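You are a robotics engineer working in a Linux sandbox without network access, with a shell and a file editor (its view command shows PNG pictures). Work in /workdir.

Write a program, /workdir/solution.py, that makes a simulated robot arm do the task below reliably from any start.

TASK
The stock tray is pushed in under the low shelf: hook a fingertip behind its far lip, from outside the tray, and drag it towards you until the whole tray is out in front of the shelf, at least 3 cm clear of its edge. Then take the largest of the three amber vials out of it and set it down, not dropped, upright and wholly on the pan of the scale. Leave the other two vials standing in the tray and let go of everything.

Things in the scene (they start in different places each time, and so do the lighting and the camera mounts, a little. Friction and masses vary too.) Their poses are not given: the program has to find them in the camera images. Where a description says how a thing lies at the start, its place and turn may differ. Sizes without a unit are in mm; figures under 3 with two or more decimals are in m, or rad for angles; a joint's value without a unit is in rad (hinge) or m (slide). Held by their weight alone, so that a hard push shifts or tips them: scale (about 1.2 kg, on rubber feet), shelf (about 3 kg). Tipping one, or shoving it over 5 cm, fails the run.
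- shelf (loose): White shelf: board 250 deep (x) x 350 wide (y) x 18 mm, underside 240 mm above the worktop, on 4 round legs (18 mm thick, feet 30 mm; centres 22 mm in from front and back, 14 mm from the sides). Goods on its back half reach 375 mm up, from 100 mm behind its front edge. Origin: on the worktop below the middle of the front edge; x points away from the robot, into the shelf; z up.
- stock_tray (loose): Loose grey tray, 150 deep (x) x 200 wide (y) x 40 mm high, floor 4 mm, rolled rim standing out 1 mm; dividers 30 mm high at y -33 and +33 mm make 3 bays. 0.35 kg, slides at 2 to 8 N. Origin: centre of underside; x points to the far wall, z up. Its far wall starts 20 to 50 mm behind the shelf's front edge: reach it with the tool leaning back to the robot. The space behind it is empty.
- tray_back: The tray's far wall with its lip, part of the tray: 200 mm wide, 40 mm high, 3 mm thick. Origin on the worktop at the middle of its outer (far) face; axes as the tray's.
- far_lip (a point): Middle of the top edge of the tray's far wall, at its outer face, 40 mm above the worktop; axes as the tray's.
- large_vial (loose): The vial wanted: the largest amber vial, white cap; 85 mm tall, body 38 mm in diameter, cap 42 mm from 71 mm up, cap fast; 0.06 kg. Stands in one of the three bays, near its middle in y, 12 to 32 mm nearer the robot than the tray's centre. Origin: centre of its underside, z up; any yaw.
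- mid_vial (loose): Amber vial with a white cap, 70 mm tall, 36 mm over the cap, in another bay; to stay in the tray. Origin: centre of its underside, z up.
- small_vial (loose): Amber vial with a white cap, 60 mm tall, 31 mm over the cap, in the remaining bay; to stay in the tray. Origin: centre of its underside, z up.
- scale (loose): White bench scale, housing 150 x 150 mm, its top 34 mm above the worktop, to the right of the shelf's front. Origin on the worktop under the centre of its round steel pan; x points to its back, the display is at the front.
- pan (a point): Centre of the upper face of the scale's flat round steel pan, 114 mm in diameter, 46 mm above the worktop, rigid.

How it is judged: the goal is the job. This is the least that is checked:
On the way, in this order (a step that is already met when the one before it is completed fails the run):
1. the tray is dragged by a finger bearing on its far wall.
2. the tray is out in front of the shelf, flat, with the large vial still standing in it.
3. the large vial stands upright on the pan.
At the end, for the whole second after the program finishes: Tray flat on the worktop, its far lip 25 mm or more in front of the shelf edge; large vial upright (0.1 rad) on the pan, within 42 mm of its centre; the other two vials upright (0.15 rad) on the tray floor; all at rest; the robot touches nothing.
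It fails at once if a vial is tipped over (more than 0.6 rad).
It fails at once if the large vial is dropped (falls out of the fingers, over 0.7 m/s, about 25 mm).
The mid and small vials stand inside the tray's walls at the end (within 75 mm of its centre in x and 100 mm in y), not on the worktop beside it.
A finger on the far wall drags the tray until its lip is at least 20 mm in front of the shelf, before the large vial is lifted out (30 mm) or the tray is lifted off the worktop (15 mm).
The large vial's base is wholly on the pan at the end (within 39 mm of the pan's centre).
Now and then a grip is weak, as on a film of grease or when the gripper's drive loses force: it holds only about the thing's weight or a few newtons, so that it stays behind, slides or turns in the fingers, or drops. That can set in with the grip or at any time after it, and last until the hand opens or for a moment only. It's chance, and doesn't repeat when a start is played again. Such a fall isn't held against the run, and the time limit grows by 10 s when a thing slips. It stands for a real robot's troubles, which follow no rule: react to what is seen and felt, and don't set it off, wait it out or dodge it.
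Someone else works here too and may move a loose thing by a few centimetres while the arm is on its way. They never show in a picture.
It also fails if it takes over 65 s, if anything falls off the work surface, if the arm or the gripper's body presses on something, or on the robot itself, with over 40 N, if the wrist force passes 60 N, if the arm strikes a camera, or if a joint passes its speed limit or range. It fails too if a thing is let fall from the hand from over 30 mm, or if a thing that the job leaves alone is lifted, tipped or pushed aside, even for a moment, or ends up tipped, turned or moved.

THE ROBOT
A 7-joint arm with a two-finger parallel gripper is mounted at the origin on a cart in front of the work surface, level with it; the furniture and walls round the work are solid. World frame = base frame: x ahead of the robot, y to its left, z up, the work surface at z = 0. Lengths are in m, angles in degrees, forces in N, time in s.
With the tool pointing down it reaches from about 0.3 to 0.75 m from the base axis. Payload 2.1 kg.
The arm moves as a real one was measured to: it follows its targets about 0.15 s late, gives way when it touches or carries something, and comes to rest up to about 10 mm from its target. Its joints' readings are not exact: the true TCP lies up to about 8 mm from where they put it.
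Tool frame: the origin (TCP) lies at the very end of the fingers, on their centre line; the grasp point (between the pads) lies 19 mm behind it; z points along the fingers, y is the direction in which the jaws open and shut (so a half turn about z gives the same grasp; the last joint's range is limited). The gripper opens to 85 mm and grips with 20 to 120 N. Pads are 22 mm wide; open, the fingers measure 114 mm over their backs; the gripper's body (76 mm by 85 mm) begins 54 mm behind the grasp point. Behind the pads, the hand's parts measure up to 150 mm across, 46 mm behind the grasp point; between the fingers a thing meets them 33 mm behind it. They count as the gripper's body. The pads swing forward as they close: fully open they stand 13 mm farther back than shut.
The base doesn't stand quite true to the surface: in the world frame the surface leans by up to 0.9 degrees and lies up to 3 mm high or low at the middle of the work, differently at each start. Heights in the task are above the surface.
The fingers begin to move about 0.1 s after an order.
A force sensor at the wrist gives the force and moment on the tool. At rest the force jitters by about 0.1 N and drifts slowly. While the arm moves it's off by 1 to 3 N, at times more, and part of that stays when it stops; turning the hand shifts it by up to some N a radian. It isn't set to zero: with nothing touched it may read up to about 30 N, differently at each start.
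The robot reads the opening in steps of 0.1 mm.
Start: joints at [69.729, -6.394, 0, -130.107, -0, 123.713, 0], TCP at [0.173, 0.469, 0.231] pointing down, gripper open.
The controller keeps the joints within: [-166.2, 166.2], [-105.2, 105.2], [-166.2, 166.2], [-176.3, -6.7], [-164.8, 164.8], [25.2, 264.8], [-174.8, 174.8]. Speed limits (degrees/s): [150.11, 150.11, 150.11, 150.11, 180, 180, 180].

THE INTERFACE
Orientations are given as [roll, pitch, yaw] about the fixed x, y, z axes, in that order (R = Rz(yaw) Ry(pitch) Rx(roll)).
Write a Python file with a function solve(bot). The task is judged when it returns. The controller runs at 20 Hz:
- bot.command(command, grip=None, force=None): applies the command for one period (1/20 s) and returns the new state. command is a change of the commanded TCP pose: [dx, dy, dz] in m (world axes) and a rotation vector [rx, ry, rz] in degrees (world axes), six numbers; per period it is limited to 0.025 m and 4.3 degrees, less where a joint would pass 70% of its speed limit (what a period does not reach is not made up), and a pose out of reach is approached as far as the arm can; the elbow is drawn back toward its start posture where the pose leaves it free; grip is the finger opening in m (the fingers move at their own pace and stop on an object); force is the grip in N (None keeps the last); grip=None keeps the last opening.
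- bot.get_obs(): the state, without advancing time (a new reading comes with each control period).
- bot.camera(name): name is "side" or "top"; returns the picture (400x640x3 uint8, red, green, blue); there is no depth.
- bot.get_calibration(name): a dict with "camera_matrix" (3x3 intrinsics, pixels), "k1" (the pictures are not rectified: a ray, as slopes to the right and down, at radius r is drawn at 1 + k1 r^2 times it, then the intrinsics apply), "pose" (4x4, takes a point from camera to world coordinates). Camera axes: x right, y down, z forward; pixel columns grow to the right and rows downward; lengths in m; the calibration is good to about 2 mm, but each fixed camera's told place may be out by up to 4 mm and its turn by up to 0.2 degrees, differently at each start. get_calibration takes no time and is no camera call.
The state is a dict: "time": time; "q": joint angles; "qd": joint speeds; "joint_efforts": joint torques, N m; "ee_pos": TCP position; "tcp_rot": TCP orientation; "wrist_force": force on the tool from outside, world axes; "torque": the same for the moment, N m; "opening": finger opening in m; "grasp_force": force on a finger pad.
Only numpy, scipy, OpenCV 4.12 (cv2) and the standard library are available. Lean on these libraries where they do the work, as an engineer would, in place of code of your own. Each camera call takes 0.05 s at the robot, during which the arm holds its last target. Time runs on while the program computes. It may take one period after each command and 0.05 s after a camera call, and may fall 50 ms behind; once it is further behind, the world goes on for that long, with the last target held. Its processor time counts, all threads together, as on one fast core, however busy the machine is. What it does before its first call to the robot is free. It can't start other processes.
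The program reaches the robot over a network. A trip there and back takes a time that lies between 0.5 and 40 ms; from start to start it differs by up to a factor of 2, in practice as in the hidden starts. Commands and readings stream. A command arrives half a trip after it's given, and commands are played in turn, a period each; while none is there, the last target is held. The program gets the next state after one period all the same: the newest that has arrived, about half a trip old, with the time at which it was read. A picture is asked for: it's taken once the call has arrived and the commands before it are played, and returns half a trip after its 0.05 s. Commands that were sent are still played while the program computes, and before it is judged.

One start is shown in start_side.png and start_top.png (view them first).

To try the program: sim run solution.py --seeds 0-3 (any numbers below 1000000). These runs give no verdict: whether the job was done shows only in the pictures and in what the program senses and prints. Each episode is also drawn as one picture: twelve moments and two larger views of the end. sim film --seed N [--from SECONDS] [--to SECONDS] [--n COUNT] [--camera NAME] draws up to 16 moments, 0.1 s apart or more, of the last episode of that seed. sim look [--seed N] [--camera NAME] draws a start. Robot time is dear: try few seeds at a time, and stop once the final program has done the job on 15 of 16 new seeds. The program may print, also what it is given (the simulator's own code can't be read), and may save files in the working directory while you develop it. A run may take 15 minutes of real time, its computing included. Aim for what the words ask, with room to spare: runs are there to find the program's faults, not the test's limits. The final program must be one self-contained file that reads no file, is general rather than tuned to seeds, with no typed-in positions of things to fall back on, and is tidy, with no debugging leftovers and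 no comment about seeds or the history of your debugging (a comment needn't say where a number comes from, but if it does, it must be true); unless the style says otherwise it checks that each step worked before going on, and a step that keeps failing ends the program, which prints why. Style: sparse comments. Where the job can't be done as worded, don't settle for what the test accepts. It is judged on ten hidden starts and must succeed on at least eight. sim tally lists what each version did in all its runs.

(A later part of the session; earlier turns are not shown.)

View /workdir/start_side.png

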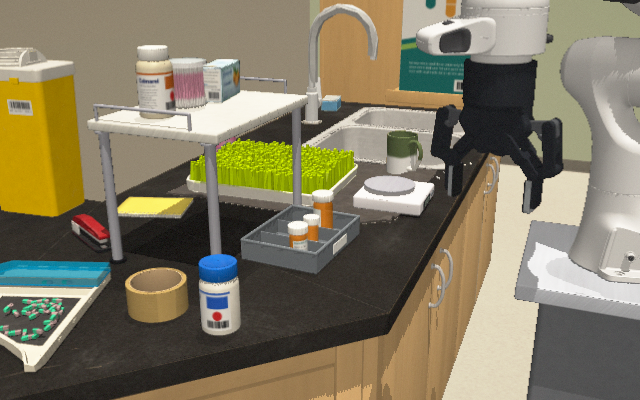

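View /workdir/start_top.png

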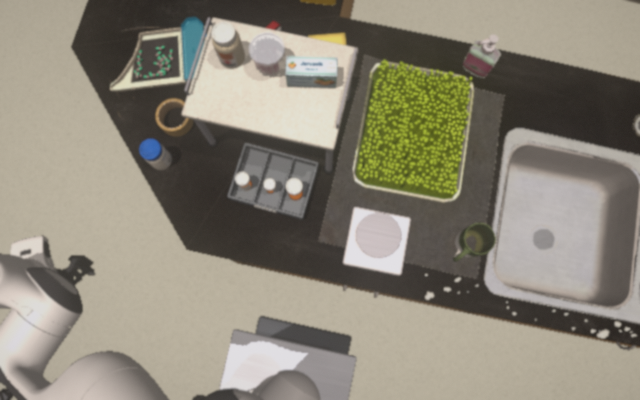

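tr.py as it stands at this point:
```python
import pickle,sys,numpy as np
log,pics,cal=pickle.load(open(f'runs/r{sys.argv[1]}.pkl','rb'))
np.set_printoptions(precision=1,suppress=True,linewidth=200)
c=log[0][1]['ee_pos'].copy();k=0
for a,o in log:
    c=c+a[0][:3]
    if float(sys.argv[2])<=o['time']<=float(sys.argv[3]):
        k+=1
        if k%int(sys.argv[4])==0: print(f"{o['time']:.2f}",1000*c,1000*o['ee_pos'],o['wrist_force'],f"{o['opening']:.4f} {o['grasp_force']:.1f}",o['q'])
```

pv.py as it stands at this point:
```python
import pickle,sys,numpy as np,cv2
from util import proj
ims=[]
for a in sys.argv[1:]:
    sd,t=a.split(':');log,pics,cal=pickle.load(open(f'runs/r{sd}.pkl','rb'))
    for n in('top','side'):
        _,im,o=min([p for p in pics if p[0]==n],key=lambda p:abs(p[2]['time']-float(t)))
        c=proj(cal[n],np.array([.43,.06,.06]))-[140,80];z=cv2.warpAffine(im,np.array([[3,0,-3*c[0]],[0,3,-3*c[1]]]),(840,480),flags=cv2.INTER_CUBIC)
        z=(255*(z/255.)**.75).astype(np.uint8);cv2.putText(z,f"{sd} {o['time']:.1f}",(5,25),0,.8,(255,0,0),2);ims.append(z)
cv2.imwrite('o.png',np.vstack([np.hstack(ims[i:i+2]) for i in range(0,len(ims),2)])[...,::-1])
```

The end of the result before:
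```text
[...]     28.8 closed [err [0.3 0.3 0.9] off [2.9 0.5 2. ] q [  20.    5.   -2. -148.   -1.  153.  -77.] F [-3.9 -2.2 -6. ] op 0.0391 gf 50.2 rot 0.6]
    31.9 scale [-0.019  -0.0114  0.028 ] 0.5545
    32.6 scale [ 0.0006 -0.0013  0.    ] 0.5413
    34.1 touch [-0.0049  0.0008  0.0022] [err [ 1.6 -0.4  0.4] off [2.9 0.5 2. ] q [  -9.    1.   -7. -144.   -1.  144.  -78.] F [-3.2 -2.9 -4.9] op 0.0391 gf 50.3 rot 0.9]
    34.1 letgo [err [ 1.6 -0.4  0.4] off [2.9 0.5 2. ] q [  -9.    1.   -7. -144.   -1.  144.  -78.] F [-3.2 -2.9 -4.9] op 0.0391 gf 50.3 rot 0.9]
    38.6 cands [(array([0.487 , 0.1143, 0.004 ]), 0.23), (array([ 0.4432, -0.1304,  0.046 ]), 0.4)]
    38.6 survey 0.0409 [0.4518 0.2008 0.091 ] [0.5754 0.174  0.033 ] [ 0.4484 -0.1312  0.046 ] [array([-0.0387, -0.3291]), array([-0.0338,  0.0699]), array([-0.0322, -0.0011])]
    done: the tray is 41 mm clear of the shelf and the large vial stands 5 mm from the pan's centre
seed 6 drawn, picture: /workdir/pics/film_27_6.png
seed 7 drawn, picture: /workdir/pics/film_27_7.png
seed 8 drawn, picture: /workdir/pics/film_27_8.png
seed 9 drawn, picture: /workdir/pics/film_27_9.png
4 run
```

View /workdir/pics/film_27_9.png

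```bash
cd /workdir; python tr.py 9 25 29 2; python pv.py 9:10.6 6:10.5 8:36.5; cat solution.py
```

View /workdir/o.png

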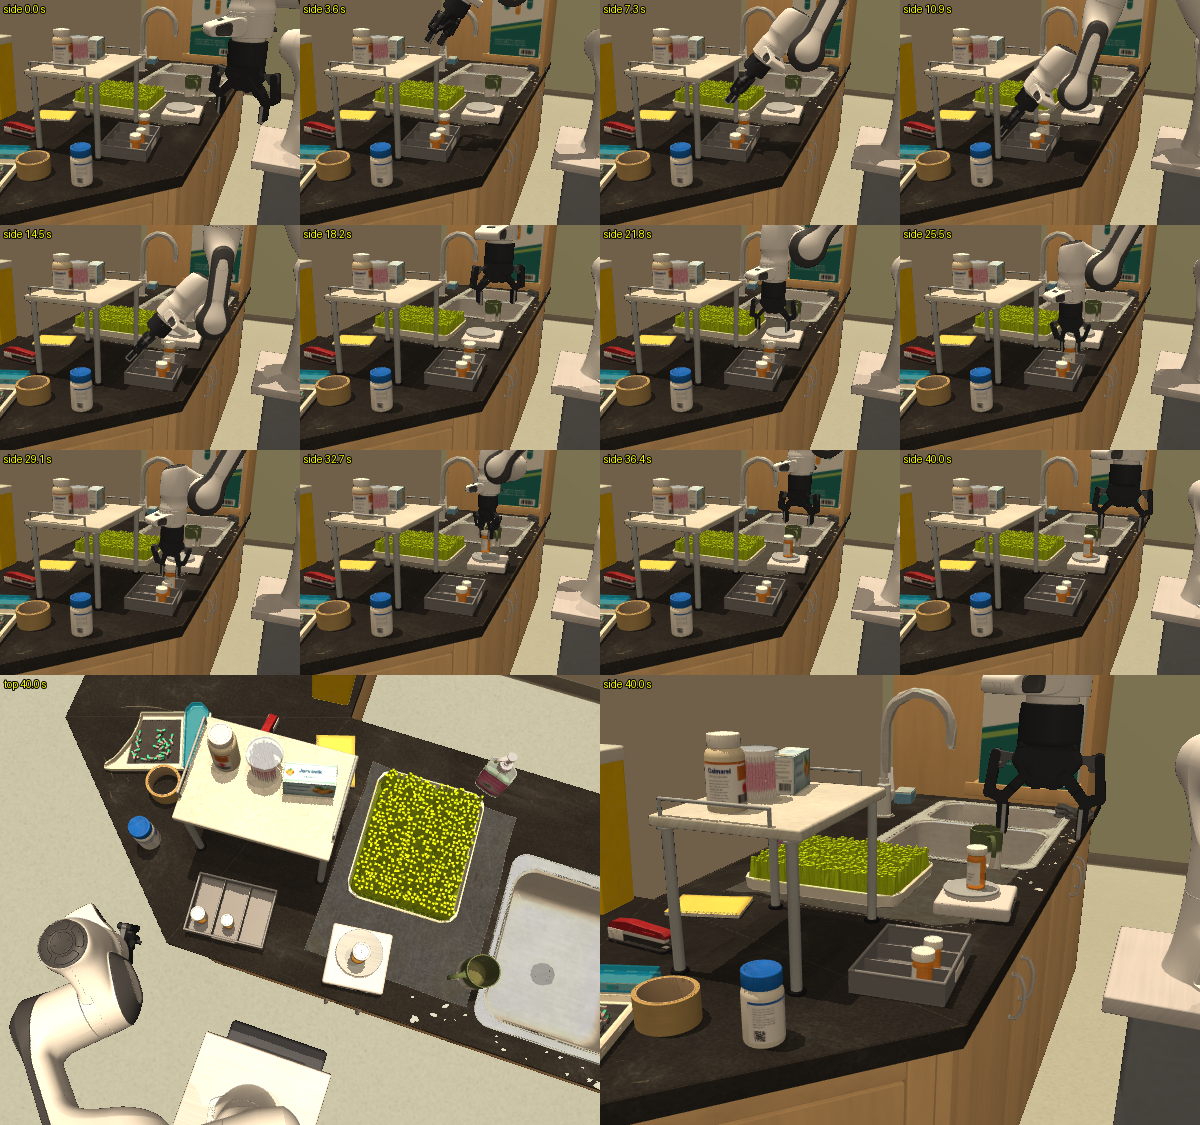

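```text
25.06 [434.2 139.   49.4] [427.8 135.5  56.9] [-3.9 -2.3 -4.6] 0.0408 4.1 [  21.4    5.7   -3.5 -146.3   -0.5  150.9  -76.8]
25.16 [434.2 139.   49.4] [428.4 135.9  57.2] [-3.8 -2.  -3.8] 0.0396 50.4 [  21.3    5.7   -3.4 -146.3   -0.5  151.   -76.8]
25.26 [434.  138.9  51. ] [428.4 135.9  57.2] [-3.7 -2.  -4.8] 0.0396 50.0 [  21.2    5.7   -3.3 -146.3   -0.5  151.   -76.8]
25.36 [433.9 138.8  56.2] [428.4 135.8  57.1] [-3.9 -2.3 -5.5] 0.0402 11.9 [  21.1    5.7   -3.3 -146.3   -0.5  151.   -76.8]
25.46 [433.8 138.7  64.4] [428.4 135.7  57.1] [-3.9 -2.3 -5.5] 0.0406 2.1 [  21.     5.7   -3.2 -146.3   -0.5  151.   -76.8]
25.56 [434.5 139.   49.7] [429.3 136.   58.1] [-4.4 -2.4 -6.4] 0.0406 1.6 [  21.     5.6   -3.1 -146.3   -0.5  151.   -76.8]
25.66 [434.2 138.9  47.7] [429.8 136.2  58.8] [-3.5 -2.3 -5.2] 0.0406 1.8 [  20.9    5.5   -3.1 -146.3   -0.5  151.   -76.8]
25.76 [433.8 138.7  44.8] [428.3 135.9  57.3] [-4.  -2.4 -5.4] 0.0406 2.0 [  20.8    5.6   -3.  -146.4   -0.5  151.   -76.8]
25.86 [433.6 138.6  42.1] [427.4 135.6  55.3] [-4.1 -2.2 -5.4] 0.0406 1.7 [  20.8    5.8   -2.9 -146.4   -0.5  151.2  -76.8]
25.96 [433.6 138.6  40.6] [426.8 135.3  52.6] [-3.9 -2.2 -5.3] 0.0406 1.4 [  20.7    6.2   -2.8 -146.5   -0.5  151.6  -76.8]
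26.06 [433.9 138.7  40.6] [426.5 135.1  49.7] [-3.7 -2.5 -5.3] 0.0406 1.8 [  20.6    6.6   -2.8 -146.6   -0.5  152.   -76.8]
26.16 [434.1 138.7  40.9] [426.5 135.   47.8] [-3.7 -2.4 -5.7] 0.0404 1.9 [  20.5    6.9   -2.7 -146.6   -0.5  152.3  -76.8]
26.26 [434.3 138.8  41. ] [426.7 135.   47.3] [-3.8 -2.2 -5.6] 0.0404 1.9 [  20.5    7.    -2.7 -146.6   -0.5  152.4  -76.8]
26.36 [434.5 138.9  41. ] [426.7 135.1  47.3] [-3.9 -2.3 -5.5] 0.0419 0.0 [  20.4    7.    -2.6 -146.6   -0.5  152.5  -76.8]
26.46 [434.7 138.9  41. ] [426.9 135.1  47.4] [-3.8 -2.2 -5.3] 0.0561 0.0 [  20.4    7.    -2.6 -146.6   -0.5  152.5  -76.8]
26.56 [434.8 139.   41. ] [427.  135.2  47.4] [-3.9 -2.2 -5.5] 0.0705 0.0 [  20.3    7.    -2.5 -146.6   -0.5  152.5  -76.8]
26.66 [434.8 139.   41. ] [427.  135.3  47.4] [-3.8 -2.2 -5.2] 0.0837 0.0 [  20.3    7.    -2.5 -146.6   -0.5  152.5  -76.8]
26.76 [434.8 139.   41. ] [427.  135.3  47.4] [-3.9 -2.2 -5.5] 0.0850 0.0 [  20.2    7.    -2.4 -146.6   -0.5  152.5  -76.8]
26.86 [434.9 139.   42.5] [427.  135.3  47.4] [-3.9 -2.2 -5.5] 0.0850 0.0 [  20.2    7.    -2.4 -146.6   -0.5  152.5  -76.8]
26.96 [435.  139.   46.1] [427.  135.3  47.3] [-3.9 -2.2 -5.5] 0.0850 0.0 [  20.1    7.    -2.3 -146.6   -0.5  152.5  -76.8]
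27.06 [435.1 139.   49.7] [427.5 135.5  47.7] [-3.8 -2.5 -5.6] 0.0850 0.0 [  20.1    7.    -2.3 -146.5   -0.5  152.5  -76.8]
27.16 [435.  139.   51.3] [429.3 136.1  48.7] [-4.  -2.6 -5.9] 0.0850 0.0 [  20.1    7.    -2.3 -146.3   -0.5  152.5  -76.8]
27.26 [434.6 138.8  51.8] [431.4 136.7  50.2] [-3.9 -2.1 -5.6] 0.0850 0.0 [  20.     7.    -2.2 -146.2   -0.5  152.5  -76.8]
27.36 [433.9 138.6  52.7] [432.3 137.   51.3] [-3.8 -2.5 -5.6] 0.0850 0.0 [  20.     6.8   -2.2 -146.1   -0.5  152.5  -76.8]
27.46 [433.  138.3  53.8] [432.8 137.2  52.1] [-3.7 -2.4 -5.6] 0.0850 0.0 [  19.9    6.8   -2.2 -146.1   -0.5  152.5  -76.8]
27.56 [432.1 137.9  54.8] [433.2 137.2  52.8] [-4.1 -2.4 -5.7] 0.0850 0.0 [  19.9    6.7   -2.1 -146.1   -0.5  152.5  -76.8]
27.66 [431.1 137.6  55.7] [433.7 137.5  53.6] [-3.7 -2.3 -5.7] 0.0850 0.0 [  19.9    6.6   -2.1 -146.1   -0.5  152.5  -76.8]
27.76 [430.  137.2  56.4] [433.6 137.5  54.4] [-3.8 -2.1 -5.8] 0.0850 0.0 [  19.8    6.4   -2.1 -146.2   -0.5  152.5  -76.8]
27.86 [429.  136.9  57. ] [432.9 137.2  55.1] [-4.  -2.3 -5.9] 0.0850 0.0 [  19.8    6.2   -2.  -146.4   -0.5  152.5  -76.8]
27.96 [428.1 136.5  57.5] [431.8 136.9  55.8] [-4.2 -2.4 -5.8] 0.0850 0.0 [  19.8    5.9   -2.  -146.6   -0.5  152.5  -76.8]
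28.06 [427.4 136.3  57.8] [430.7 136.6  56.4] [-4.1 -2.3 -5.8] 0.0850 0.0 [  19.7    5.7   -2.  -146.9   -0.5  152.5  -76.8]
28.16 [426.9 136.1  58.1] [429.8 136.3  57. ] [-3.7 -2.2 -5.5] 0.0850 0.0 [  19.7    5.4   -2.  -147.1   -0.5  152.5  -76.8]
28.26 [426.5 135.9  58.2] [429.1 136.   57.4] [-3.7 -2.3 -5.8] 0.0850 0.0 [  19.7    5.3   -1.9 -147.2   -0.5  152.5  -76.8]
28.36 [426.3 135.8  58.2] [428.5 135.8  57.7] [-3.8 -2.1 -5.8] 0.0837 0.0 [  19.7    5.1   -1.9 -147.3   -0.5  152.5  -76.8]
28.46 [426.1 135.8  58.2] [428.1 135.7  57.9] [-3.9 -2.3 -5.5] 0.0705 0.0 [  19.6    5.1   -1.9 -147.4   -0.5  152.5  -76.8]
28.56 [426.1 135.8  58.2] [427.8 135.5  57.8] [-3.8 -2.2 -5.7] 0.0561 0.0 [  19.6    5.    -1.9 -147.5   -0.5  152.5  -76.8]
28.66 [426.1 135.8  58.2] [427.7 135.5  57.8] [-3.3 -2.2 -5.5] 0.0408 0.5 [  19.6    5.    -1.8 -147.5   -0.5  152.5  -76.8]
28.76 [426.1 135.8  58.2] [428.  135.7  58.8] [-3.9 -2.2 -6. ] 0.0391 50.2 [  19.6    4.9   -1.8 -147.5   -0.5  152.5  -76.8]
28.86 [426.1 135.7  60. ] [427.3 135.4  58.4] [-4.  -2.4 -6.5] 0.0391 50.2 [  19.5    4.9   -1.8 -147.6   -0.5  152.5  -76.8]
28.96 [426.2 135.7  65.8] [426.9 135.3  58.1] [-3.7 -2.2 -6.4] 0.0391 50.2 [  19.5    4.9   -1.8 -147.6   -0.5  152.5  -76.8]
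"""Drag the stock tray out from under the shelf and stand its largest vial on the scale.

Things are found by fitting their outlines to the pictures. Flat poses are (x, y, yaw) in the
top camera's world; the side camera and the hand are both registered to that.
"""
import copy
import itertools
from collections import deque
from functools import partial

import cv2
import numpy as np
from scipy.spatial.transform import Rotation

cv2.setNumThreads(1)

UP = np.array([0.0, 0.0, 1.0])
SHELF_TOP, SHELF_UNDER = 0.258, 0.240
TRAY_HALF_X, TRAY_HALF_Y, LIP_Z, TRAY_FLOOR = 0.076, 0.101, 0.040, 0.004
BAYS = (-0.066, 0.0, 0.066)
VIALS = ((0.085, 0.021), (0.070, 0.018), (0.060, 0.0155))  # height and cap radius, largest first
VIAL_HEIGHT, CAP_HEIGHT = VIALS[0][0], 0.014
SCALE_HALF = 0.075
PAN = np.array([0.011, 0.0, 0.046])  # from the middle of the scale's housing

OPEN, HOOK_OPENING, GRIP_FORCE = 0.085, 0.040, 50.0
PAD_HALF, PALM_HALF, KNUCKLE_HALF, WRIST_RADIUS = 0.011, 0.031, 0.020, 0.048
HOOK_DEPTH, HOOK_GAP = 0.025, 0.008
SPIN_RESERVE = 0.15  # left to the last joint while the wrist straightens
PULL_CLEAR, MIN_CLEAR = 0.052, 0.035
GRASP_DEPTH, PAN_TOLERANCE = 0.031, 0.030
ATTEMPTS = 4


class Failure(Exception):
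    pass


# ---------------------------------------------------------------- geometry

def turn(yaw):
    c, s = np.cos(yaw), np.sin(yaw)
    return np.array([[c, -s, 0], [s, c, 0], [0, 0, 1]])


def to_world(pose, points):
    return np.asarray(points, float) @ turn(pose[2]).T + [pose[0], pose[1], 0]


def to_local(pose, points):
    return (np.asarray(points, float) - [pose[0], pose[1], 0]) @ turn(pose[2])


def azimuth(point):
    return np.arctan2(point[1], point[0])


def unit(vector):
    return vector / np.linalg.norm(vector)


def spread(half, step):
    count = int(round(half / step))
    return np.arange(-count, count + 1) * step


def grid(*axes):
    return np.stack(np.meshgrid(*axes, indexing="ij"), -1).reshape(-1, len(axes))


# ---------------------------------------------------------------- outline models
# A mark is three rows: a point, the outline's tangent there and the direction of its darker
# side. A mark without a darker side is a thin bright line.

def line(a, b, darker=(0, 0, 0), spacing=0.008):
    count = max(2, int(np.linalg.norm(b - a) / spacing))
    return np.array([[a + (b - a) * (i + 0.5) / count, b - a, darker] for i in range(count)])


def ring(radius, z, count=24):
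    outward = [turn(angle)[:, 0] for angle in np.arange(count) * 2 * np.pi / count]
    return np.array([[radius * out + z * UP, np.cross(UP, out), out] for out in outward])


def walls(x0, x1, half_y):
    corners = np.array([[x0, -half_y, 0], [x1, -half_y, 0], [x1, half_y, 0], [x0, half_y, 0]])
    outward = np.array([[0, -1.0, 0], [1, 0, 0], [0, 1, 0], [-1, 0, 0]])
    return list(zip(corners, np.roll(corners, -1, 0), outward))


def overhead(eye):
    return eye[2] > np.hypot(eye[0], eye[1])


def box_outline(eye, x0, x1, half_y, z0, z1, spacing=0.008):
    faces = walls(x0, x1, half_y)
    facing = [(eye - a) @ out > 0 for a, _, out in faces]
    marks = []
    for i, (a, b, out) in enumerate(faces):
        z = (z0 if facing[i] else z1) * UP
        marks.append(line(a + z, b + z, out, spacing))
        if facing[i] != facing[i - 1] and not overhead(eye):
            marks.append(line(a + z0 * UP, a + z1 * UP, out + faces[i - 1][2], spacing))
    return np.concatenate(marks)


def shelf_marks(eye):
    return box_outline(eye, 0, 0.25, 0.175, SHELF_UNDER + 0.006, SHELF_TOP, 0.016)


def tray_marks(eye):
    rim = [line(a + LIP_Z * UP, b + LIP_Z * UP) for a, b, _ in walls(-0.074, 0.074, 0.099)]
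    return np.concatenate([box_outline(eye, -0.0755, 0.0755, 0.1005, 0, LIP_Z)] + rim)


def scale_marks(eye):
    housing = box_outline(eye, -SCALE_HALF, SCALE_HALF, SCALE_HALF, 0.008, 0.032)
    if overhead(eye):
        return housing
    pan = ring(0.057, 0) + [PAN, 0 * UP, 0 * UP]
    behind_pan = (housing[:, 2] @ unit(eye) < -0.6) & (np.abs(housing[:, 0, 0] - PAN[0]) < 0.06)
    return np.concatenate([housing[~behind_pan], pan[pan[:, 2] @ unit(eye) < -0.3]])


def vial_marks(size, floor):
    """From above the white cap; from the side the amber body, for use on View.amber()."""
    height, radius = size

    def marks(eye):
        if overhead(eye):
            return ring(radius, floor + height)
        across, neck = unit(np.cross(UP, eye)), (floor + height - CAP_HEIGHT) * UP
        under_cap = ring(radius, neck[2], 36)
        under_cap = under_cap[under_cap[:, 2] @ unit(eye) > 0.4]
        under_cap[:, 2] = UP
        flanks = [line(neck + (radius - 0.002) * out - 0.004 * UP, neck + (radius - 0.002) * out - 0.028 * UP, out, 0.003)
                  for out in (across, -across)]
        return np.concatenate([under_cap] + flanks)
    return marks


def hand_parts():
    """Convex pieces of what looks black of the open hand, in the tool frame, and of the wrist that may hide it."""
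    def slab(half_x, outline):
        return np.array([[x, y, z] for x in (-half_x, half_x) for y, z in outline]) / 1000

    def drum(radius, z0, z1):
        return np.concatenate([ring(radius, z)[:, 0] for z in (z0, z1)])

    finger = [slab(7, [(42, -13), (50, -13), (57, -22), (57, -56), (42, -51)]),
              slab(10, [(44, -56), (57, -50), (73, -55), (75, -62), (69, -110), (63, -114), (57, -110)]),
              slab(15, [(44, -53), (50, -48), (56, -55), (18, -104), (8, -96)]),
              slab(6, [(30, -111), (60, -111), (60, -92), (30, -100)])]
    palm = slab(10, [(-18, -71), (18, -71), (42, -100), (35, -122), (-35, -122), (-42, -100)])
    hand = finger + [part * [1, -1, 1] for part in finger] + [palm, drum(0.0375, -0.122, -0.174)]
    handle = slab(40, [(0, -165), (110, -165), (110, -215), (0, -215)]) @ turn(-np.pi / 4).T
    return hand, [drum(0.050, -0.165, -0.340), handle]


# ---------------------------------------------------------------- vision

class View:
    """One picture with its calibration."""

    def __init__(self, image, calibration, correction=0.0):
        matrix, pose = np.asarray(calibration["camera_matrix"]), np.asarray(calibration["pose"])
        self.k1 = np.float32(calibration["k1"])
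        self.focal, self.centre = np.float32(np.diag(matrix)[:2]), np.float32(matrix[:2, 2])
        self.axes, self.eye = pose[:3, :3], pose[:3, 3] + correction
        self.image = image
        self.grey = cv2.cvtColor(image, cv2.COLOR_RGB2GRAY).astype(np.float32)
        self.cache = {}

    def amber(self):
        """The same view, bright only where the picture is amber."""
        red, green, blue = cv2.split(self.image.astype(np.float32))
        view = copy.copy(self)
        view.grey, view.cache = 600 * np.maximum(np.minimum(red - green, green - blue), 0) / (red + green + 40), {}
        return view

    def pixels(self, x, y, z):
        x, y = x / z, y / z
        gain = 1 + self.k1 * (x * x + y * y)
        return x * gain * self.focal[0] + self.centre[0], y * gain * self.focal[1] + self.centre[1]

    def project(self, points):
        return np.stack(self.pixels(*((points - self.eye) @ self.axes).T), -1)

    def features(self, blur):
        """Gradient (two channels) and bright-line strength, relative to the local brightness."""
        if blur not in self.cache:
            smooth = cv2.GaussianBlur(self.grey, (0, 0), blur)
            level = cv2.blur(smooth, (13, 13)) + 15
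            self.cache[blur] = cv2.merge([cv2.Sobel(smooth, -1, 1, 0, scale=blur / 8) / level,
                                          cv2.Sobel(smooth, -1, 0, 1, scale=blur / 8) / level,
                                          cv2.Laplacian(smooth, -1, scale=-blur ** 2) / level])
        return self.cache[blur]

    def support(self, u, v, weights, blur):
        sampled = cv2.remap(self.features(blur), np.float32(u), np.float32(v), cv2.INTER_LINEAR)
        response = np.einsum("mnc,nc->mn", sampled, np.float32(weights))
        response = np.maximum(response, -0.01)
        return (response / (np.abs(response) + 0.12)).mean(1)

    def score(self, model, pose, moves, blur):
        """How well the picture shows the model at the pose, after each of the moves."""
        points, tangents, darker = (model(to_local(pose, self.eye)) @ turn(pose[2]).T).swapaxes(0, 1)
        points = points + [pose[0], pose[1], 0]
        here = self.project(points)
        along = self.project(points + 1e-3 * tangents) - here
        normal = along[:, ::-1] * [1, -1] / (np.linalg.norm(along, axis=1, keepdims=True) + 1e-9)
        side = np.sign(((self.project(points + 1e-3 * darker) - here) * normal).sum(1))
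        base, moves = np.float32((points - self.eye) @ self.axes), np.float32(moves @ self.axes)
        u, v = self.pixels(*(moves[:, i, None] + base[:, i] for i in range(3)))
        return self.support(u, v, np.c_[-side[:, None] * normal, side == 0], blur)

    def hand_scorer(self, position, rotation, zoom=3):
        """Like score, for the silhouette of the open, black hand."""
        origin = self.project(position) - 130
        masks = np.zeros((2, 260 * zoom, 260 * zoom), np.uint8)
        for mask, parts in zip(masks, hand_parts()):
            for part in parts:
                corners = (self.project(position + rotation.apply(part)) - origin) * zoom
                cv2.fillConvexPoly(mask, cv2.convexHull(np.int32(corners.round())), 255)
        contours = cv2.findContours(masks[0], cv2.RETR_EXTERNAL, cv2.CHAIN_APPROX_NONE)[0]
        x, y = np.concatenate(contours)[::2 * zoom, 0].T
        inward_y, inward_x = np.gradient(cv2.GaussianBlur(np.float32(masks[0]), (0, 0), zoom))
        weights = -np.c_[inward_x[y, x], inward_y[y, x], 0 * x]
        weights /= np.linalg.norm(weights, axis=1, keepdims=True) + 1e-6
        outline = np.c_[x, y] / zoom + origin
        shown = (masks[1][y, x] == 0) & (outline[:, 1] > 8)
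        outline, weights = outline[shown], weights[shown]
        middle = position + rotation.apply([0, 0, -0.06])
< truncated lines 274-435 >
...on = target, rotation
        self.moved = np.linalg.norm(self.state["ee_pos"] - before)

    def move(self, position, tilt=None, spin=None, speed=0.35, stop=None, touching=False):
        """A straight, eased move of the given top speed. False if stop() cut it short."""
        start = np.r_[self.goal, self.tilt, self.spin]
        end = np.r_[position - self.offset, self.tilt if tilt is None else tilt, self.spin if spin is None else spin]
        change = end - start
        swing = np.hypot(azimuth(end) - azimuth(start) + change[4], 1.6 * change[3])
        seconds = np.pi / 2 * max(np.linalg.norm(change[:3]) / speed, swing / 1.2, abs(change[4]) / 1.7, 0.25)
        phases = np.linspace(0, np.pi, int(20 * seconds) + 2)[1:]
        for phase in np.r_[phases, [np.pi] * (4 if stop else 0)]:
            now = start + change * (1 - np.cos(phase)) / 2
            self.goal, self.tilt, self.spin = now[:3], now[3], now[4]
            self.step(touching=touching)
            if stop and stop():
                self.goal = np.array(self.state["ee_pos"])
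                self.trail.extend([self.goal] * self.LAG)
                self.step(touching=True)
                return False
        return True

    def settle(self, tolerance=0.002):
        for _ in range(36):
            self.step()
            if self.moved < 0.0005 and np.linalg.norm(self.goal - self.state["ee_pos"]) < tolerance:
                break
        if (self.rotation() * self.sent_rotation.inv()).magnitude() > 0.05:
            self.sent_rotation = self.rotation()  # makes up for turns that the controller cut short

    def fingers(self, opening):
        """Moves the fingers and waits until they stand."""
        for count in range(40):
            before = self.state["opening"]
            self.step(opening, touching=True)
            if count > 4 and abs(self.state["opening"] - before) < 0.0002:
                return

    def force_guard(self, limit):
        rest = np.array(self.state["wrist_force"])
        return lambda: np.linalg.norm(self.state["wrist_force"] - rest) > limit

    def holding(self):
        return 0.034 < self.state["opening"] < 0.048

    def firm(self):
        return self.holding() and self.state["grasp_force"] > GRIP_FORCE / 3


def reachable_heading(heading, lip):
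    """Limits the hook's heading so that the last joint stays within its range."""
    return min(heading, azimuth(lip) - 0.22)


def hook_pose(lip, heading, lean, gap):
    """TCP, tilt and spin that lay both fingers' flanks over the lip, gap short of touching it."""
    normal = turn(heading) @ [np.cos(lean), 0, np.sin(lean)]
    position = lip
    for _ in range(3):
        radial, tangent = turn(azimuth(position)).T[:2]
        axis = unit(np.cross(tangent, normal))
        position = lip + (PAD_HALF + gap) * normal + HOOK_DEPTH * axis
    tilt = np.arctan2(axis @ radial, -axis[2])
    spin = np.arctan2(-normal @ tangent, -normal @ np.cross(tangent, -axis)) % (2 * np.pi)
    return position, tilt, spin


# ---------------------------------------------------------------- the job

class Job:
    def __init__(self, bot):
        self.arm = Arm(bot)
        self.scene = Scene(bot)
        self.left_at = None  # where the hand last let go of, or lost, the large vial
        self.side_before = None  # the side picture of the last survey

    def run(self):
        scene = self.scene
        self.register_hand()
        pulls = carries = 0
        while True:
            if scene.tray_clearance() < MIN_CLEAR:
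                pulls += 1
                if pulls > ATTEMPTS:
                    raise Failure("the tray would not come clear of the shelf")
                self.pull_tray()
            elif np.linalg.norm(scene.vials[0] - scene.pan()) > PAN_TOLERANCE:
                carries += 1
                if carries > ATTEMPTS:
                    raise Failure("the large vial could not be stood on the pan")
                self.move_vial()
            else:
                break
            self.survey()
        print(f"done: the tray is {1000 * scene.tray_clearance():.0f} mm clear of the shelf and the large vial "
              f"stands {1000 * np.linalg.norm(scene.vials[0] - scene.pan()):.0f} mm from the pan's centre")

    def see_hand(self, views, directions, reach):
        arm = self.arm
        scorers = [view.hand_scorer(arm.position(), arm.rotation()) for view in views]
        move, score = fit_move(scorers, directions, reach)
        dbg("hand", views, arm, move, score)
        if score > 0.2:
            arm.offset = arm.offset + move
        return score > 0.2

    def register_hand(self):
        """Shows the hand to both cameras, with the white shelf behind it, to learn the arm's error."""
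        arm, scene = self.arm, self.scene
        spot = to_world(scene.shelf, [0.015, -0.02, SHELF_TOP + 0.06])
        arm.move(spot - 0.1 * turn(azimuth(spot))[:, 0] + 0.015 * UP, 0.35, 2.7)
        arm.move(spot, 0.62, 2.8)
        arm.settle(0.01)
        top, side = scene.top(), scene.side()
        arm.state = arm.bot.get_obs()
        radial = turn(azimuth(spot))[:, 0]
        if not (self.see_hand([top, side], np.eye(3), 0.018) and self.see_hand([side], [radial, UP], 0.012)):
            raise Failure("the hand can't be made out in the pictures")

    def survey(self):
        """Takes the arm out of the cameras' way and looks at everything again."""
        arm, scene = self.arm, self.scene
        aside = azimuth(scene.tray) + 0.47
        arm.move(turn(aside) @ [0.40, 0, 0.27], 0.0, np.pi / 2 + scene.tray[2] - aside, 0.4)
        arm.settle(0.03)
        top, self.side_before = scene.top(), scene.side()
        scene.update_shelf(top)
        scene.update_tray([top, self.side_before], 0.09)
        scene.update_scale(top, 0.06)
        if self.left_at is None:
            scene.sort_vials(top)
        else:
            scene.update_vials(top, self.side_before, self.left_at)
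        dbg("survey", scene.tray_clearance(), scene.tray, scene.shelf, scene.pan(), [to_local(scene.tray, v)[:2] for v in scene.vials])

    # ------------------------------------------------------------ the tray

    def choose_lean(self, lip, heading):
        """The lean that shares the room best between wrist and shelf, and between hand and vials."""
        scene = self.scene
        leans = np.radians(np.arange(30, 43))
        depth = to_local(scene.shelf, lip)[0]
        room = [(SHELF_UNDER - LIP_Z) * np.sin(leans) - depth * np.cos(leans) - PAD_HALF - WRIST_RADIUS - HOOK_GAP]
        for (height, radius), vial in zip(VIALS, scene.vials):
            x, y, _ = to_local([*lip[:2], heading], vial)
            if abs(y) < TRAY_HALF_Y:
                overhang = (PALM_HALF if abs(y) < 0.035 + radius else KNUCKLE_HALF) - PAD_HALF
                rise = TRAY_FLOOR + height - LIP_Z
                room.append((-x - radius) * np.cos(leans) - rise * np.sin(leans) - overhang)
        dbg("room", np.degrees(leans[np.min(room, 0).argmax()]), np.array(room)[:, np.min(room, 0).argmax()], depth)
        return leans[np.min(room, 0).argmax()]

    def plan_hook(self):
        tray = self.scene.tray
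        lip = to_world(tray, [TRAY_HALF_X, 0, LIP_Z])
        heading = reachable_heading(tray[2], lip)
        lip = lip + turn(heading)[:, 0] * 0.03 * np.sin(tray[2] - heading)
        return lip, heading, self.choose_lean(lip, heading)

    def tray_moved(self):
        """Looks again at the shelf and the tray, past the hand, and takes over any change."""
        scene = self.scene
        top, side = scene.top(), scene.side()
        shelf, tray = scene.shelf, scene.tray
        scene.update_shelf(top)
        seen, score = fit_pose([top, side], tray_marks, tray, 0.06, 0.25, 0.004)
        dbg("recheck", scene.shelf - shelf, seen - tray, score)
        if score > 0.15 and np.linalg.norm((seen - tray) * [1, 1, 0.1]) > 0.005:
            scene.tray = seen
            scene.vials = [to_world(seen, to_local(tray, vial)) for vial in scene.vials]
            return True
        return np.linalg.norm(scene.shelf[:2] - shelf[:2]) > 0.006

    def pull_tray(self):
        arm, scene = self.arm, self.scene
        hook, tilt, spin = hook_pose(*self.plan_hook(), HOOK_GAP)
        arm.move(hook - 0.35 * tool_rotation(hook, tilt, spin).apply(UP), tilt, spin - SPIN_RESERVE)
        arm.step(HOOK_OPENING)
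        scene.update_shelf(scene.top())
        for _ in range(ATTEMPTS):
            plan = self.plan_hook()
            if self.insert_fingers(*plan):
                self.drag(*plan)
                break
            self.withdraw()
        else:
            raise Failure("the fingers can't be got behind the tray's lip")
        self.withdraw()
        arm.step(OPEN)
        upright = np.r_[arm.position()[:2], 0.22]
        upright -= turn(scene.shelf[2])[:, 0] * max(0.02, to_local(scene.shelf, upright)[0] + 0.12)
        arm.move(upright, 0.0)

    def insert_fingers(self, lip, heading, lean):
        arm = self.arm
        hook, tilt, spin = hook_pose(lip, heading, lean, HOOK_GAP)
        axis = tool_rotation(hook, tilt, spin).apply(UP)
        if not arm.move(hook - 0.11 * axis, tilt, spin - SPIN_RESERVE, 0.17, arm.force_guard(12.0)):
            self.tray_moved()
            return False
        arm.settle(0.004)
        if self.tray_moved():
            return False
        arrived = arm.move(hook, tilt, spin, 0.09, stop=arm.force_guard(8.0))
        arm.settle(0.003)
        dbg("hooked", arrived, arm)
        return not self.tray_moved() and arrived

    def withdraw(self):
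        """Backs out along the tool's axis until the fingertips are above the vials."""
        arm = self.arm
        axis = arm.rotation().apply(UP)
        rise = 0.125 - arm.position()[2]
        if rise > 0.015:
            arm.move(arm.position() + rise / axis[2] * axis, speed=0.18)

    def drag(self, lip, heading, lean):
        """Draws the tray out along its own length, past the legs, then squares it with the shelf."""
        arm, scene = self.arm, self.scene
        back = -turn(scene.tray[2])[:, 0]
        final = reachable_heading(scene.shelf[2], lip + 0.08 * back)
        depth = to_local(scene.shelf, lip)[0]
        travel = max(depth + PULL_CLEAR + TRAY_HALF_Y * abs(np.sin(final - scene.shelf[2])), 0.025)
        jammed = arm.force_guard(25.0)
        for distance, facing in ((max(depth, 0.005), heading), (travel, final)):
            pose = hook_pose(lip + distance * back, facing, lean, 0)
            if not arm.move(*pose, speed=0.06, stop=jammed, touching=True):
                break
        dbg("dragged", arm)
        scene.tray = np.r_[(arm.position() + (TRAY_HALF_X + 0.025) * back)[:2], final]
        arm.move(arm.position() - 0.008 * back + 0.004 * UP)

    # ------------------------------------------------------------ the vial

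    def move_vial(self):
        arm = self.arm
        base = self.scene.vials[0]
        if self.reach_for(base):
            hang = arm.position()[2] - base[2]
            if self.pick_up(base, hang) and self.carry(hang):
                self.set_down(self.scene.pan(), hang)
            dbg("letgo", arm)
            self.left_at = arm.position()
            arm.fingers(OPEN)
        arm.move(np.r_[arm.position()[:2], 0.18], speed=0.18)

    def reach_for(self, base):
        """Brings the open fingers round the cap, one in front of it and one behind."""
        arm, scene = self.arm, self.scene
        top = base + VIAL_HEIGHT * UP
        arm.move(top + 0.03 * UP, 0.0, np.pi / 2 + scene.tray[2] - azimuth(top), 0.3)
        arm.settle(0.003)
        side = scene.side()
        self.see_hand([side], [turn(azimuth(top))[:, 0], UP], 0.008)
        (before, was), (now, score) = (fit_vial([view.amber()], VIALS[0], base, (0.012, 0.02))
                                       for view in (self.side_before, side))
        dbg("cap", before - base, was, now - base, score)
        if score < 0.5 * was or np.any(np.abs(now - before)[:2] > [0.005, 0.008]):
            return False
        if not arm.move(top - GRASP_DEPTH * UP, speed=0.08, stop=arm.force_guard(8.0)):
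            return False
        arm.settle()
        return True

    def pick_up(self, base, hang):
        """Lifts the vial over whatever stands on its way. If the grip gives, puts it back and grips anew."""
        arm, scene = self.arm, self.scene
        tops = [vial[2] + height for vial, (height, _) in zip(scene.vials[1:], VIALS[1:]) if vial[1] < base[1]]
        clear = max(tops + [PAN[2]]) + 0.025
        recent = deque([True], 3)

        def giving():
            recent.append(arm.firm())
            return not any(recent)

        for _ in range(ATTEMPTS):
            arm.fingers(0.0)
            dbg("closed", arm)
            if arm.firm():
                if arm.move(np.r_[base[:2], clear + hang], speed=0.12, stop=giving):
                    return True
                dbg("giving", arm)
                if arm.holding():
                    self.set_down(base, hang)
            if not arm.holding():
                break
            arm.fingers(OPEN)
            arm.move(base + hang * UP, speed=0.08)
            arm.settle(0.003)
        return False

    def carry(self, hang):
        arm, scene = self.arm, self.scene
        scene.update_scale(scene.top(), 0.06)
        for _ in range(ATTEMPTS):
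            over = scene.pan() + (0.025 + hang) * UP
            start, end = to_local(scene.shelf, [arm.position(), over])
            corner = np.array([np.interp(-0.19, [end[1], start[1]], [end[0], start[0]]), -0.19, start[2]])
            route = [over]
            if start[1] > corner[1] and corner[0] > -0.1:
                route.insert(0, to_world(scene.shelf, [-0.11, *corner[1:]]))
            if not all(arm.move(point, speed=0.25, stop=lambda: not arm.holding()) for point in route):
                return False
            seen, score = fit_pose([scene.side(scene.scale_correction)], scale_marks, scene.scale, 0.06, 0.2, 0.004)
            dbg("scale", seen - scene.scale, score)
            if score < 0.25 or np.linalg.norm((seen - scene.scale)[:2]) < 0.008:
                break
            scene.scale = seen
        return True

    def set_down(self, spot, hang):
        """Lowers the vial until the wrist feels it stand, or it must be standing."""
        arm = self.arm
        rest = arm.state["wrist_force"][2]
        standing = spot + hang * UP
        for _ in range(ATTEMPTS):
            if arm.move(standing - 0.010 * UP, speed=0.03,
                        stop=lambda: arm.state["wrist_force"][2] - rest > 3.5 or not arm.holding()):
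                break
            dbg("touch", arm.position() - standing, arm)
            if not arm.holding() or arm.position()[2] < standing[2] + 0.008 or arm.state["wrist_force"][2] - rest > 5:
                break


def dbg(*args):
    pass


def solve(bot):
    try:
        Job(bot).run()
    except Failure as failure:
        print("stopped:", failure)
```

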